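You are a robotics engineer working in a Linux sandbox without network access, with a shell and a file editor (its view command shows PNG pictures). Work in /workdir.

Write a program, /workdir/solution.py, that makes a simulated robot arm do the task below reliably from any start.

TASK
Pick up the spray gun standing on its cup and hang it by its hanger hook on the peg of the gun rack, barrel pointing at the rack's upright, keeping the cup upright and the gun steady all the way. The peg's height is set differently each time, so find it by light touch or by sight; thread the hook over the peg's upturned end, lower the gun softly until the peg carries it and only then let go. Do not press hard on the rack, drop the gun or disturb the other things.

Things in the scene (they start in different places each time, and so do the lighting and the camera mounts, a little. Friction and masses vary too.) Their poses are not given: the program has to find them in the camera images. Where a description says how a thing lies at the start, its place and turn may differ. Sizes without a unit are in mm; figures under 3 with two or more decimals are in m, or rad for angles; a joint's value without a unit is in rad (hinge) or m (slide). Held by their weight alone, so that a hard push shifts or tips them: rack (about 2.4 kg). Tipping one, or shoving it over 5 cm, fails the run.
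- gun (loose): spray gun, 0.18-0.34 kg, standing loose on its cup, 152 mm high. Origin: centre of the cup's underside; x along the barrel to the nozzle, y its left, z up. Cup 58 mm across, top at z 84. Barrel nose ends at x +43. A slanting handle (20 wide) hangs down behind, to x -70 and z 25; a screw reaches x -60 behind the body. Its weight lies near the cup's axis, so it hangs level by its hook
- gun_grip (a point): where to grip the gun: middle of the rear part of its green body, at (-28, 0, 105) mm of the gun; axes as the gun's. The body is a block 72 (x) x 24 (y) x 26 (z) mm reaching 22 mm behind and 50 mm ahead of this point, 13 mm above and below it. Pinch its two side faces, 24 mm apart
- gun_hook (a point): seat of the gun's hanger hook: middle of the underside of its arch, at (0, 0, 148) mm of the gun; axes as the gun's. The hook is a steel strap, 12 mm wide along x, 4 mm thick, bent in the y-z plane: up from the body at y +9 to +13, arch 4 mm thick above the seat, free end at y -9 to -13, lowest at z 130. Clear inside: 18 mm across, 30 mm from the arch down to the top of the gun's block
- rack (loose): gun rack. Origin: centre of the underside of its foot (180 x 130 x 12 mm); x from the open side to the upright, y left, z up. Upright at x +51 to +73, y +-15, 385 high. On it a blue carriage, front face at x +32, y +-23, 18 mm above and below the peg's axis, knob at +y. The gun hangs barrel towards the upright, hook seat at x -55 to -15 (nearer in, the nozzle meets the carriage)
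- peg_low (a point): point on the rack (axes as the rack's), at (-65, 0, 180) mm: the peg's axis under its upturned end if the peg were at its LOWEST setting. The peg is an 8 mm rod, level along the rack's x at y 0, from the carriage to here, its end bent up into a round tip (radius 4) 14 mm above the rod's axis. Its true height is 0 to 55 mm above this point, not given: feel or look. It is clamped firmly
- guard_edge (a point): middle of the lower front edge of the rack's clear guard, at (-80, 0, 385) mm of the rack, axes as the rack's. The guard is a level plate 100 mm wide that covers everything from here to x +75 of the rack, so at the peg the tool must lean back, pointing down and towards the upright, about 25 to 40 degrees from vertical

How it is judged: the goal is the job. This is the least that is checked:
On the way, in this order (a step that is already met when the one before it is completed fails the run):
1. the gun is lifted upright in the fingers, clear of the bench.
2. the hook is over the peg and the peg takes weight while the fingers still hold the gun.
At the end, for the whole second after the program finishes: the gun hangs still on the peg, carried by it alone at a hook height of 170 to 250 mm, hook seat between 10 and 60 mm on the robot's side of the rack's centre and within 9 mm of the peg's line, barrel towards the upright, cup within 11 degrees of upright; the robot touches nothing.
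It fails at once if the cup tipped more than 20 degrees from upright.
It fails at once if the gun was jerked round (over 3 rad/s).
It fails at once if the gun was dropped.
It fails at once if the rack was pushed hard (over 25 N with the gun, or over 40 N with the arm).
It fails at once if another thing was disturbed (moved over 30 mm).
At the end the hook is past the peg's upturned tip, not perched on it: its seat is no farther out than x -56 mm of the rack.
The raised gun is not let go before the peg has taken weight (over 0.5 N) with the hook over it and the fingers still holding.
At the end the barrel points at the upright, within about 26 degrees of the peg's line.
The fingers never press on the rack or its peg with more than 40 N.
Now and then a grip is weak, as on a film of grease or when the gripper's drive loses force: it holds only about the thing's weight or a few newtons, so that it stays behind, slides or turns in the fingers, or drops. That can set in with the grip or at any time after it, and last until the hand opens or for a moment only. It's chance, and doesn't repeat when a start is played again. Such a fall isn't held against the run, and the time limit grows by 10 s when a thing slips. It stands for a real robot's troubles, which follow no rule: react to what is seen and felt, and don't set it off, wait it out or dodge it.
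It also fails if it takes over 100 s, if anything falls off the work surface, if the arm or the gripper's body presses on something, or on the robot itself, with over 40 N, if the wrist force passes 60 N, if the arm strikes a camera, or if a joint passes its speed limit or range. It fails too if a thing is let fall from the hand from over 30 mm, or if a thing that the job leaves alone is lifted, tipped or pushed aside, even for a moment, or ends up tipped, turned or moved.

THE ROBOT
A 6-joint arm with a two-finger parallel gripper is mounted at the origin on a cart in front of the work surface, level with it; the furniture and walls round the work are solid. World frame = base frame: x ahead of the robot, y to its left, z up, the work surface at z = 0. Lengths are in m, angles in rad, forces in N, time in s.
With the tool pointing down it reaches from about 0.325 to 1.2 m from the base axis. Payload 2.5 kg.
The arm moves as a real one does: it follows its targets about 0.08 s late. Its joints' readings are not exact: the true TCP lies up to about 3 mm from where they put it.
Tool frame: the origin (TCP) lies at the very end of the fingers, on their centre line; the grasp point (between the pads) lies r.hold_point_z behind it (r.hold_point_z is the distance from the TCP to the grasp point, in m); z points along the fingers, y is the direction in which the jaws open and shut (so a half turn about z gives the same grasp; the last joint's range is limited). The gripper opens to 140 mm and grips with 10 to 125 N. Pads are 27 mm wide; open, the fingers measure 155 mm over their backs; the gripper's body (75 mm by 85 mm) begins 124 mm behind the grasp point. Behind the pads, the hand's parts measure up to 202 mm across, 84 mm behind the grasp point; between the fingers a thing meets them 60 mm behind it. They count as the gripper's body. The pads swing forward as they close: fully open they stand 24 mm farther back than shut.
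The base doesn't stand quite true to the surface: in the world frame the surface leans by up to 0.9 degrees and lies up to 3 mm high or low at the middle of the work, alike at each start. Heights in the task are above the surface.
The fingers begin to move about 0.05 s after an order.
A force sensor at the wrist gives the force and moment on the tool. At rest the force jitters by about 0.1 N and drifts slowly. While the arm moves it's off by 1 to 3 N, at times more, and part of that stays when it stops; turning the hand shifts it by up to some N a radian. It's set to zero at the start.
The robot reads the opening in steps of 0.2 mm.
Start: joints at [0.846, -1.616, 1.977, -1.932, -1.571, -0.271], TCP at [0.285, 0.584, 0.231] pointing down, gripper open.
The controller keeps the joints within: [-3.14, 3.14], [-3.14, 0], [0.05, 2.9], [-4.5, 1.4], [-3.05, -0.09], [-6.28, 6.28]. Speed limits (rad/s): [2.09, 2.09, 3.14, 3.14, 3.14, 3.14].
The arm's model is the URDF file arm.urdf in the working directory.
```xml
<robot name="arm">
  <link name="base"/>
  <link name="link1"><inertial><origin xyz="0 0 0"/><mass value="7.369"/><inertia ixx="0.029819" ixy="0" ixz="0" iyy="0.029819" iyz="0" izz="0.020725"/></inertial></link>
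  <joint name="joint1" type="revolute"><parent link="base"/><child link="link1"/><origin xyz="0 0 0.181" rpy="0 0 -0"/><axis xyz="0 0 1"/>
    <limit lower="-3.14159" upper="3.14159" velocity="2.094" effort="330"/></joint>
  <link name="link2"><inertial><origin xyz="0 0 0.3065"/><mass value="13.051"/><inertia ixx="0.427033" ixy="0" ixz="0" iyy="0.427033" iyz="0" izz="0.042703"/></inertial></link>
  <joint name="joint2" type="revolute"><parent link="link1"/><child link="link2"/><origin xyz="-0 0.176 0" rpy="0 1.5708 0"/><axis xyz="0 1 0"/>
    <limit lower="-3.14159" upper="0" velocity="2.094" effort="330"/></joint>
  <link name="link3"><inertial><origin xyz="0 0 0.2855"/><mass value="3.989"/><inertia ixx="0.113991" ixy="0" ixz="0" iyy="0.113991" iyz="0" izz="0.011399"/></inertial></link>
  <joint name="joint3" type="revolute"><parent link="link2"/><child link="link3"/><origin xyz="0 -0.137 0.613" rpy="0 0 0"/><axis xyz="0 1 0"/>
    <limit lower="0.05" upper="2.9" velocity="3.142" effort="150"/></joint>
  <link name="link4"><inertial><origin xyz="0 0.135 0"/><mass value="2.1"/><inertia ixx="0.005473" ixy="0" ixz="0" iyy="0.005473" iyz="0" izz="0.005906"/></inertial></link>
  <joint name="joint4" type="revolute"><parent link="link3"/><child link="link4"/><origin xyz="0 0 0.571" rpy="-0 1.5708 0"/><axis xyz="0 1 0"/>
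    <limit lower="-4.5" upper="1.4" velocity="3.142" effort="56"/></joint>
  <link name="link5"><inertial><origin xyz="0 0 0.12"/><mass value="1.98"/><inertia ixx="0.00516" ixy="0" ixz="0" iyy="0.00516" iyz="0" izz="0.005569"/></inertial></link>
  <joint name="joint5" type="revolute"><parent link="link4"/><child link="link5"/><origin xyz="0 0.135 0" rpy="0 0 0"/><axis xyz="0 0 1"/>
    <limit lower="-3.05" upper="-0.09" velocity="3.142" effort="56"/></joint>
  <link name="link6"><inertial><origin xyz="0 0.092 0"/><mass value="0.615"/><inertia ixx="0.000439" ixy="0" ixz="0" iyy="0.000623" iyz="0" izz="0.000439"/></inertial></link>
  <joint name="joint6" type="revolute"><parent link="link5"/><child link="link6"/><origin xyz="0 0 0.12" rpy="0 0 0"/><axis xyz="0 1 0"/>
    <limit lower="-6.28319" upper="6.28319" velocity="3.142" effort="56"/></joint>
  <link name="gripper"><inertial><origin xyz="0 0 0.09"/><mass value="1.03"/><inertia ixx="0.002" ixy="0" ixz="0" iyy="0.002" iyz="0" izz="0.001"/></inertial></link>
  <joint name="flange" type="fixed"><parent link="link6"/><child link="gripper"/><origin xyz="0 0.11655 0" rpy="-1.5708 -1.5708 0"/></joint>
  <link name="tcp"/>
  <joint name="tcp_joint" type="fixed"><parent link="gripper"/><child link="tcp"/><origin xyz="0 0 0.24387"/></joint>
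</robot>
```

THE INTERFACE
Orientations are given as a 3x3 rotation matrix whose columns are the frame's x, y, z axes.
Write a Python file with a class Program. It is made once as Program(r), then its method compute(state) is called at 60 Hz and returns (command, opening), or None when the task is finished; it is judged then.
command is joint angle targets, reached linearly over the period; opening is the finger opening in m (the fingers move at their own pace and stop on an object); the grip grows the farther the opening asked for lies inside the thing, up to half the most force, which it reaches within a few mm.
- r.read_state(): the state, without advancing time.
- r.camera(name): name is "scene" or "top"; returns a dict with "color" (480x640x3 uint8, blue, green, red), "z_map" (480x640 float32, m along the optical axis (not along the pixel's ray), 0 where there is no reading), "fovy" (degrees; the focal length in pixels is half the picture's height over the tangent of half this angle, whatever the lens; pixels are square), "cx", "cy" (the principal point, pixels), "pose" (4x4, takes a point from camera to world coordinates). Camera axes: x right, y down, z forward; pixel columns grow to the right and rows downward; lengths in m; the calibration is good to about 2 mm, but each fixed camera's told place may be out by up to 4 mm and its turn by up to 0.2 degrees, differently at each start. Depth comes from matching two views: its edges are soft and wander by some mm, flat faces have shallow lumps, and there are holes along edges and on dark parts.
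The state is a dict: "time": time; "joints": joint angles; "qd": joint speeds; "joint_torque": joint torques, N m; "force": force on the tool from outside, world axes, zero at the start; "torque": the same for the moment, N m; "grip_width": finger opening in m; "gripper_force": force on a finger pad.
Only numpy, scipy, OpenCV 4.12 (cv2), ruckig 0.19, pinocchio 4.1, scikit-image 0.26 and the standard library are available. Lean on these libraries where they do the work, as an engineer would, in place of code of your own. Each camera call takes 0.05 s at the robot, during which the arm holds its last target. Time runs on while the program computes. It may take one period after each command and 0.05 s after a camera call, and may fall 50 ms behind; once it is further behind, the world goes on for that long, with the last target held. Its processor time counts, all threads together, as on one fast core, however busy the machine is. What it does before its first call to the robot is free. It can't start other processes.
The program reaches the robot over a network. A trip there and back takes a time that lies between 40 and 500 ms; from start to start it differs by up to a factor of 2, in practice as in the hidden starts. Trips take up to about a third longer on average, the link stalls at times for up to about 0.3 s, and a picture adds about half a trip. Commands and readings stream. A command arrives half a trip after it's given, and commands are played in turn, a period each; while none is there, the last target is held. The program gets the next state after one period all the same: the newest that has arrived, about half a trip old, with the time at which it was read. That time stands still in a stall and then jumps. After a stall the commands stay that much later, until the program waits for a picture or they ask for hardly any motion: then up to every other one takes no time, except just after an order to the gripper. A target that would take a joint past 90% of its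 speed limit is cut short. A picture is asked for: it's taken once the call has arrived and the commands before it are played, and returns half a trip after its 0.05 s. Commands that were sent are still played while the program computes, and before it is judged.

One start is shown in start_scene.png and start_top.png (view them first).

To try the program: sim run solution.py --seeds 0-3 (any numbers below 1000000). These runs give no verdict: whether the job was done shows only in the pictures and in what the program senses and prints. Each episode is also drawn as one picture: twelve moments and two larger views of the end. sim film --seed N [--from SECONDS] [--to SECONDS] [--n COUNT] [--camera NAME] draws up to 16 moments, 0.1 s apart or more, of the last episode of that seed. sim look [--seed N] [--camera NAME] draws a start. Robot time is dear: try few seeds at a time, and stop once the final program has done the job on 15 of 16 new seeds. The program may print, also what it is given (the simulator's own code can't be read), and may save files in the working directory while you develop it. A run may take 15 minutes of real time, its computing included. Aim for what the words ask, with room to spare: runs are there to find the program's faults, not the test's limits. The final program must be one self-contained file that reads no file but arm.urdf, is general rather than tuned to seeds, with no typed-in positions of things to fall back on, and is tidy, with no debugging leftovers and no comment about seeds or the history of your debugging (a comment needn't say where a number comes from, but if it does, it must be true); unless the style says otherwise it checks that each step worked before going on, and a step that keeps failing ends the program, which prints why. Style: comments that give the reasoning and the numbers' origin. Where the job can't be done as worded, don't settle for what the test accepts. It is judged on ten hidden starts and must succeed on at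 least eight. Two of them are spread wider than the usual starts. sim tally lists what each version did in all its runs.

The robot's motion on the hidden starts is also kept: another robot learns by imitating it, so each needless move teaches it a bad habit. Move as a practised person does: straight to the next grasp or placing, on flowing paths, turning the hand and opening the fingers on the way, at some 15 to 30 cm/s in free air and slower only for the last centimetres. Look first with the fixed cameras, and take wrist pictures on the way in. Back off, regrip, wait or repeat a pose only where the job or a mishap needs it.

```bash
cd /workdir; ls -la; sim --help; nproc; python3 -V
```

View /workdir/start_scene.png

View /workdir/start_top.png

```text
total 760
drwxr-xr-x  3 agent agent   4096 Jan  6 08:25 .
drwxr-xr-x 23 root  root    4096 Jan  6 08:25 ..
-rw-r--r--  1 agent agent   2862 Jan  1  1970 arm.urdf
drwxr-xr-x  2 agent agent   4096 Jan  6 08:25 pics
-rw-r--r--  1 agent agent 358877 Jan  1  1970 start_scene.png
-rw-r--r--  1 agent agent 400952 Jan  1  1970 start_top.png
usage: sim [-h] {run,look,film,tally} ...

positional arguments:
  {run,look,film,tally}

options:
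  -h, --help            show this help message and exit
4
Python 3.13.15
```

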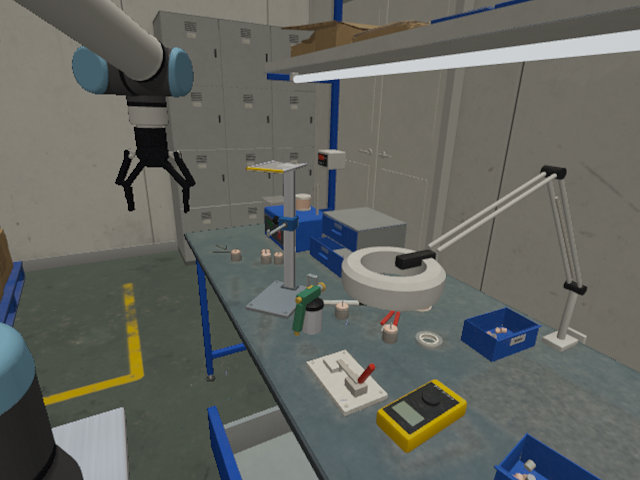

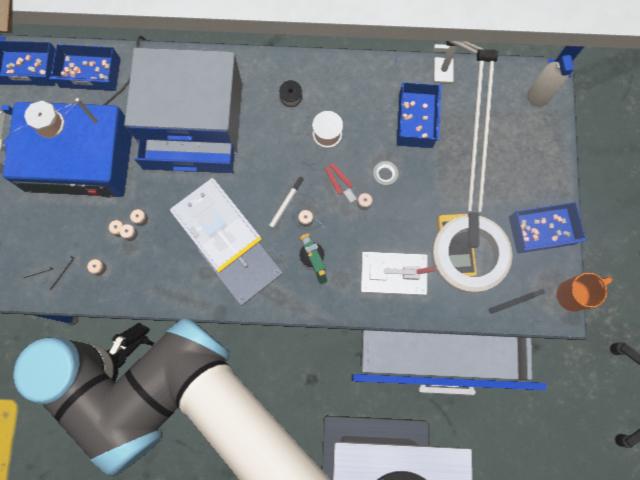

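```bash
cd /workdir; for c in run look film tally; do sim $c --help; done; cat arm.urdf | head -5; ls pics; for s in 1 2 3 4 5 6; do sim look --seed $s; done; ls pics
```

```text
usage: sim run [-h] [--seeds SEEDS] [--film] program

positional arguments:
  program

options:
  -h, --help     show this help message and exit
  --seeds SEEDS
  --film
usage: sim look [-h] [--seed SEED] [--camera CAMERA]

options:
  -h, --help       show this help message and exit
  --seed SEED
  --camera CAMERA
usage: sim film [-h] [--seed SEED] [--from START] [--to STOP] [--n N]
                [--camera CAMERA]

options:
  -h, --help       show this help message and exit
  --seed SEED
  --from START
  --to STOP
  --n N
  --camera CAMERA
usage: sim tally [-h] [program]

positional arguments:
  program

options:
  -h, --help  show this help message and exit
<robot name="arm">
  <link name="base"/>
  <link name="link1"><inertial><origin xyz="0 0 0"/><mass value="7.369"/><inertia ixx="0.029819" ixy="0" ixz="0" iyy="0.029819" iyz="0" izz="0.020725"/></inertial></link>
  <joint name="joint1" type="revolute"><parent link="base"/><child link="link1"/><origin xyz="0 0 0.181" rpy="0 0 -0"/><axis xyz="0 0 1"/>
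    <limit lower="-3.14159" upper="3.14159" velocity="2.094" effort="330"/></joint>
picture: /workdir/pics/look_1.png
picture: /workdir/pics/look_2.png
picture: /workdir/pics/look_3.png
picture: /workdir/pics/look_4.png
picture: /workdir/pics/look_5.png
picture: /workdir/pics/look_6.png
look_1.png
look_2.png
look_3.png
look_4.png
look_5.png
look_6.png
```

```bash
cd /workdir; python3 -c "
import cv2,numpy as np
im=[cv2.imread(f'pics/look_{i}.png') for i in range(1,7)]
print(im[0].shape)
cv2.imwrite('pics/m.png',np.vstack([np.hstack(im[i:i+2]) for i in (0,2,4)]))"
```

View /workdir/pics/m.png

```text
(480, 640, 3)
```

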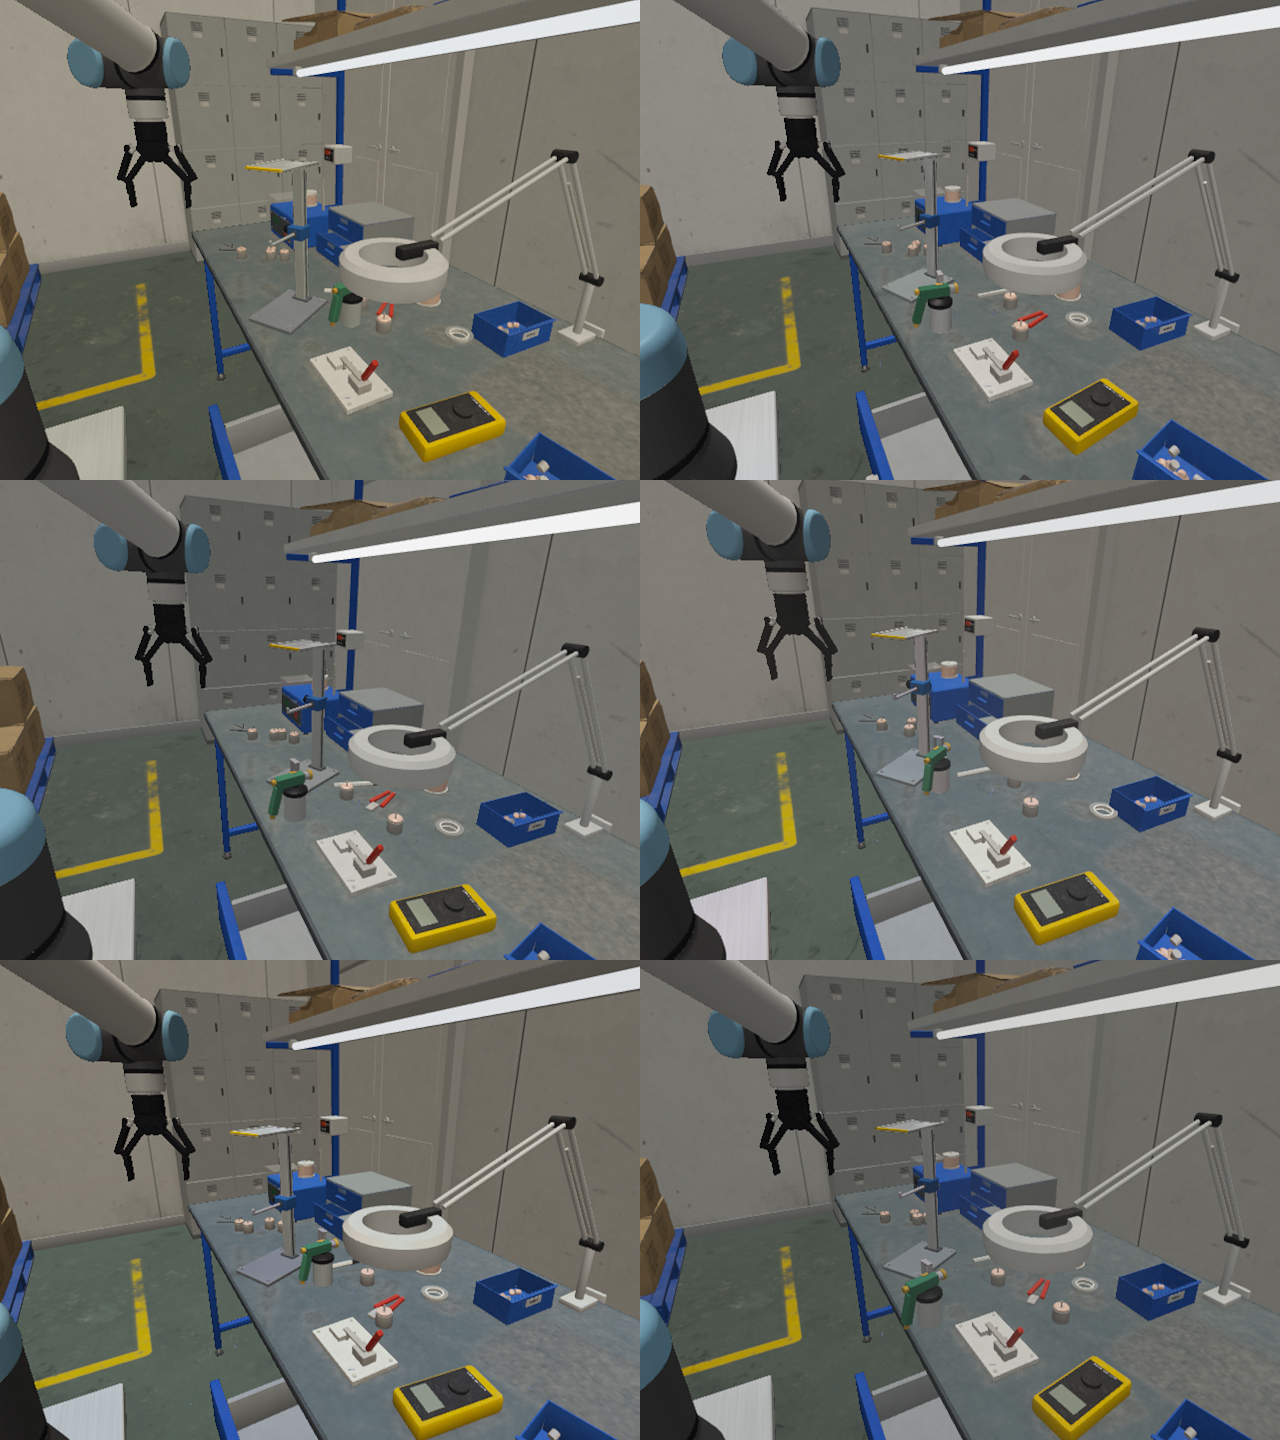

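```bash
cd /workdir; mkdir -p data; cat > cap.py <<'E'
import numpy as np, pickle, glob, time
class Program:
    def __init__(s,r):
        s.r=r
    def compute(s,st):
        r=s.r
        d={'st':st,'hp':r.hold_point_z}
        for k in ('scene','top'):
            d[k]=r.camera(k); print(k,r.read_state()['time'])
        d['scene2']=r.camera('scene')
        n=len(glob.glob('/workdir/data/c*.pkl'))
        h=int(d['top']['color'].sum())
        pickle.dump(d,open(f'/workdir/data/c{h}.pkl','wb'))
        print(h,r.hold_point_z,st,[a for a in dir(r) if a[0]!='_'])
        for k in ('scene','top'): print({a:b for a,b in d[k].items() if a not in('color','z_map')})
        return None
E
time sim run cap.py --seeds 0-1; ls data
```

```text
seed 0: ran (2.48 s)
  peaks (forces smoothed over 0.04 s; joint_speed as a share of its limit): {'wrist_N': 0.04, 'joint_speed': 0.0}
  printed:
    scene 0.2833
    top 0.6667
    123095496 0.0188 {'time': 0.0, 'joints': array([ 0.84599404, -1.61630306,  1.97741131, -1.9318979 , -1.57080014,
           -0.27101556]), 'qd': array([ 2.90177156e-04, -2.26480231e-04, -5.26022627e-04, -2.88978247e-04,
            3.39741980e-04, -4.74575144e-05]), 'joint_torque': array([ 4.49706989e-01, -3.99517924e+01, -4.47363770e+01, -4.26625496e+00,
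            2.71134177e-02,  6.52892780e-03]), 'force': array([0., 0., 0.]), 'torque': array([-3.81250857e-05, -5.36432136e-04,  3.24493378e-04]), 'gripper_force': 0.0, 'grip_width': 0.140049} ['MotionError', 'camera', 'hold_point_z', 'read_state']
    {'fovy': 65.43629222827849, 'cx': 323.2159207032645, 'cy': 242.09278130750448, 'pose': array([[ 0.89732472, -0.16513645,  0.40931444,  0.21731513],
           [-0.44106087, -0.30073462,  0.84559092, -0.50778656],
           [-0.01654286, -0.93930221, -0.34269183,  0.51601799],
           [ 0.        ,  0.        ,  0.        ,  1.        ]])}
    {'fovy': 42.39975100508919, 'cx': 317.00743433926107, 'cy': 240.55777182668612, 'pose': array([[-3.24146790e-03, -9.77707741e-01,  2.09945386e-01,
             3.09321644e-01],
           [-9.99912340e-01,  4.73728940e-04, -1.32320855e-02,
             2.47524823e-01],
           [ 1.28376552e-02, -2.09969874e-01, -9.77623571e-01,
             1.51351070e+00],
           [ 0.00000000e+00,  0.00000000e+00,  0.00000000e+00,
             1.00000000e+00]])}
seed 1: ran (2.37 s)
  peaks (forces smoothed over 0.04 s; joint_speed as a share of its limit): {'wrist_N': 0.04, 'joint_speed': 0.0}
  printed:
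    scene 0.2583
    top 0.6167
    117560073 0.0188 {'time': 0.0, 'joints': array([ 0.84600121, -1.61629649,  1.97740132, -1.93190503, -1.57079811,
           -0.2709966 ]), 'qd': array([-1.21816199e-04,  6.39463511e-05, -4.38151547e-04, -6.58171648e-05,
            1.48619089e-03,  4.72383487e-04]), 'joint_torque': array([ 4.53218771e-01, -3.99730282e+01, -4.47283619e+01, -4.26384999e+00,
            4.50086788e-02,  1.51318340e-02]), 'force': array([0., 0., 0.]), 'torque': array([0.00621755, 0.0041448 , 0.00234284]), 'gripper_force': 0.0, 'grip_width': 0.140049} ['MotionError', 'camera', 'hold_point_z', 'read_state']
    {'fovy': 65.43629222827849, 'cx': 323.2159207032645, 'cy': 242.09278130750448, 'pose': array([[ 0.89302932, -0.14806707,  0.42494091,  0.23258489],
           [-0.44988331, -0.31512996,  0.83564234, -0.48993273],
           [ 0.0101805 , -0.93742693, -0.3480332 ,  0.52051532],
           [ 0.        ,  0.        ,  0.        ,  1.        ]])}
    {'fovy': 42.39975100508919, 'cx': 317.00743433926107, 'cy': 240.55777182668612, 'pose': array([[-0.01917488, -0.98240936,  0.18575298,  0.31159385],
           [-0.99968481,  0.01582738, -0.01948757,  0.23604623],
           [ 0.01620479, -0.1860681 , -0.98240321,  1.51076718],
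           [ 0.        ,  0.        ,  0.        ,  1.        ]])}
2 run
c117560073.pkl
c123095496.pkl

real	0m8.642s
user	0m0.048s
sys	0m0.004s
```

```bash
cd /workdir; sim run cap.py --seeds 2-15 > cap.log; grep -E "^seed|^    [0-9]{8,}" cap.log | cut -c1-40 | paste - - ; mv data/c123095496.pkl data/s0.pkl; mv data/c117560073.pkl data/s1.pkl; grep -E "^seed|^    [0-9]{8,}" cap.log | cut -c1-40 | paste - - | tr -d : | awk '{print "mv data/c"$6".pkl data/s"$2".pkl"}' | sh; ls data
cat > v.py <<'E'
import pickle,numpy as np,cv2
D=[pickle.load(open(f'data/s{i}.pkl','rb')) for i in range(16)]
cv2.imwrite('pics/m.png',np.vstack([np.hstack([d['top']['color'][100:360,120:460] for d in D[i:i+4]]) for i in (0,4,8,12)]))
d=D[0]
def cloud(c):
    f=240/np.tan(np.radians(c['fovy'])/2);v,u=np.mgrid[:480,:640];z=c['z_map']
    return np.stack([(u-c['cx'])/f*z,(v-c['cy'])/f*z,z],-1)@c['pose'][:3,:3].T+c['pose'][:3,3]
o=[]
for k,(a,b,c_,e) in (('top',(160,330,160,360)),('scene',(150,360,220,420))):
    c=d[k];P=cloud(c);h=cv2.applyColorMap(np.clip(P[...,2]/0.42*255+10,0,255).astype('u1'),cv2.COLORMAP_TURBO);h[c['z_map']==0]=0
    o.append(np.hstack([cv2.resize(x[a:b,c_:e],None,fx=4,fy=4,interpolation=0) for x in (c['color'],h)]))
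cv2.imwrite('pics/z.png',np.vstack(o))
E
python3 v.py
```

View /workdir/pics/m.png

View /workdir/pics/z.png

```text
seed 2: ran (2.59 s)	    118237723 0.0188 {'time': 0.0, 'join
seed 3: ran (2.93 s)	    123627255 0.0188 {'time': 0.0, 'join
seed 4: ran (2.43 s)	    118696246 0.0188 {'time': 0.0, 'join
seed 5: ran (2.96 s)	    118576193 0.0188 {'time': 0.0, 'join
seed 6: ran (2.92 s)	    118446687 0.0188 {'time': 0.0, 'join
seed 7: ran (2.52 s)	    116381397 0.0188 {'time': 0.0, 'join
seed 8: ran (2.79 s)	    115494841 0.0188 {'time': 0.0, 'join
seed 9: ran (2.96 s)	    118357852 0.0188 {'time': 0.0, 'join
seed 10: ran (2.39 s)	    122145207 0.0188 {'time': 0.0, 'join
seed 11: ran (2.36 s)	    120169488 0.0188 {'time': 0.0, 'join
seed 12: ran (2.77 s)	    117987811 0.0188 {'time': 0.0, 'join
seed 13: ran (3.14 s)	    119100958 0.0188 {'time': 0.0, 'join
seed 14: ran (2.88 s)	    122604882 0.0188 {'time': 0.0, 'join
seed 15: ran (3.0 s)	    119402309 0.0188 {'time': 0.0, 'join
s0.pkl
s1.pkl
s10.pkl
s11.pkl
s12.pkl
s13.pkl
s14.pkl
s15.pkl
s2.pkl
s3.pkl
s4.pkl
s5.pkl
s6.pkl
s7.pkl
s8.pkl
s9.pkl
```

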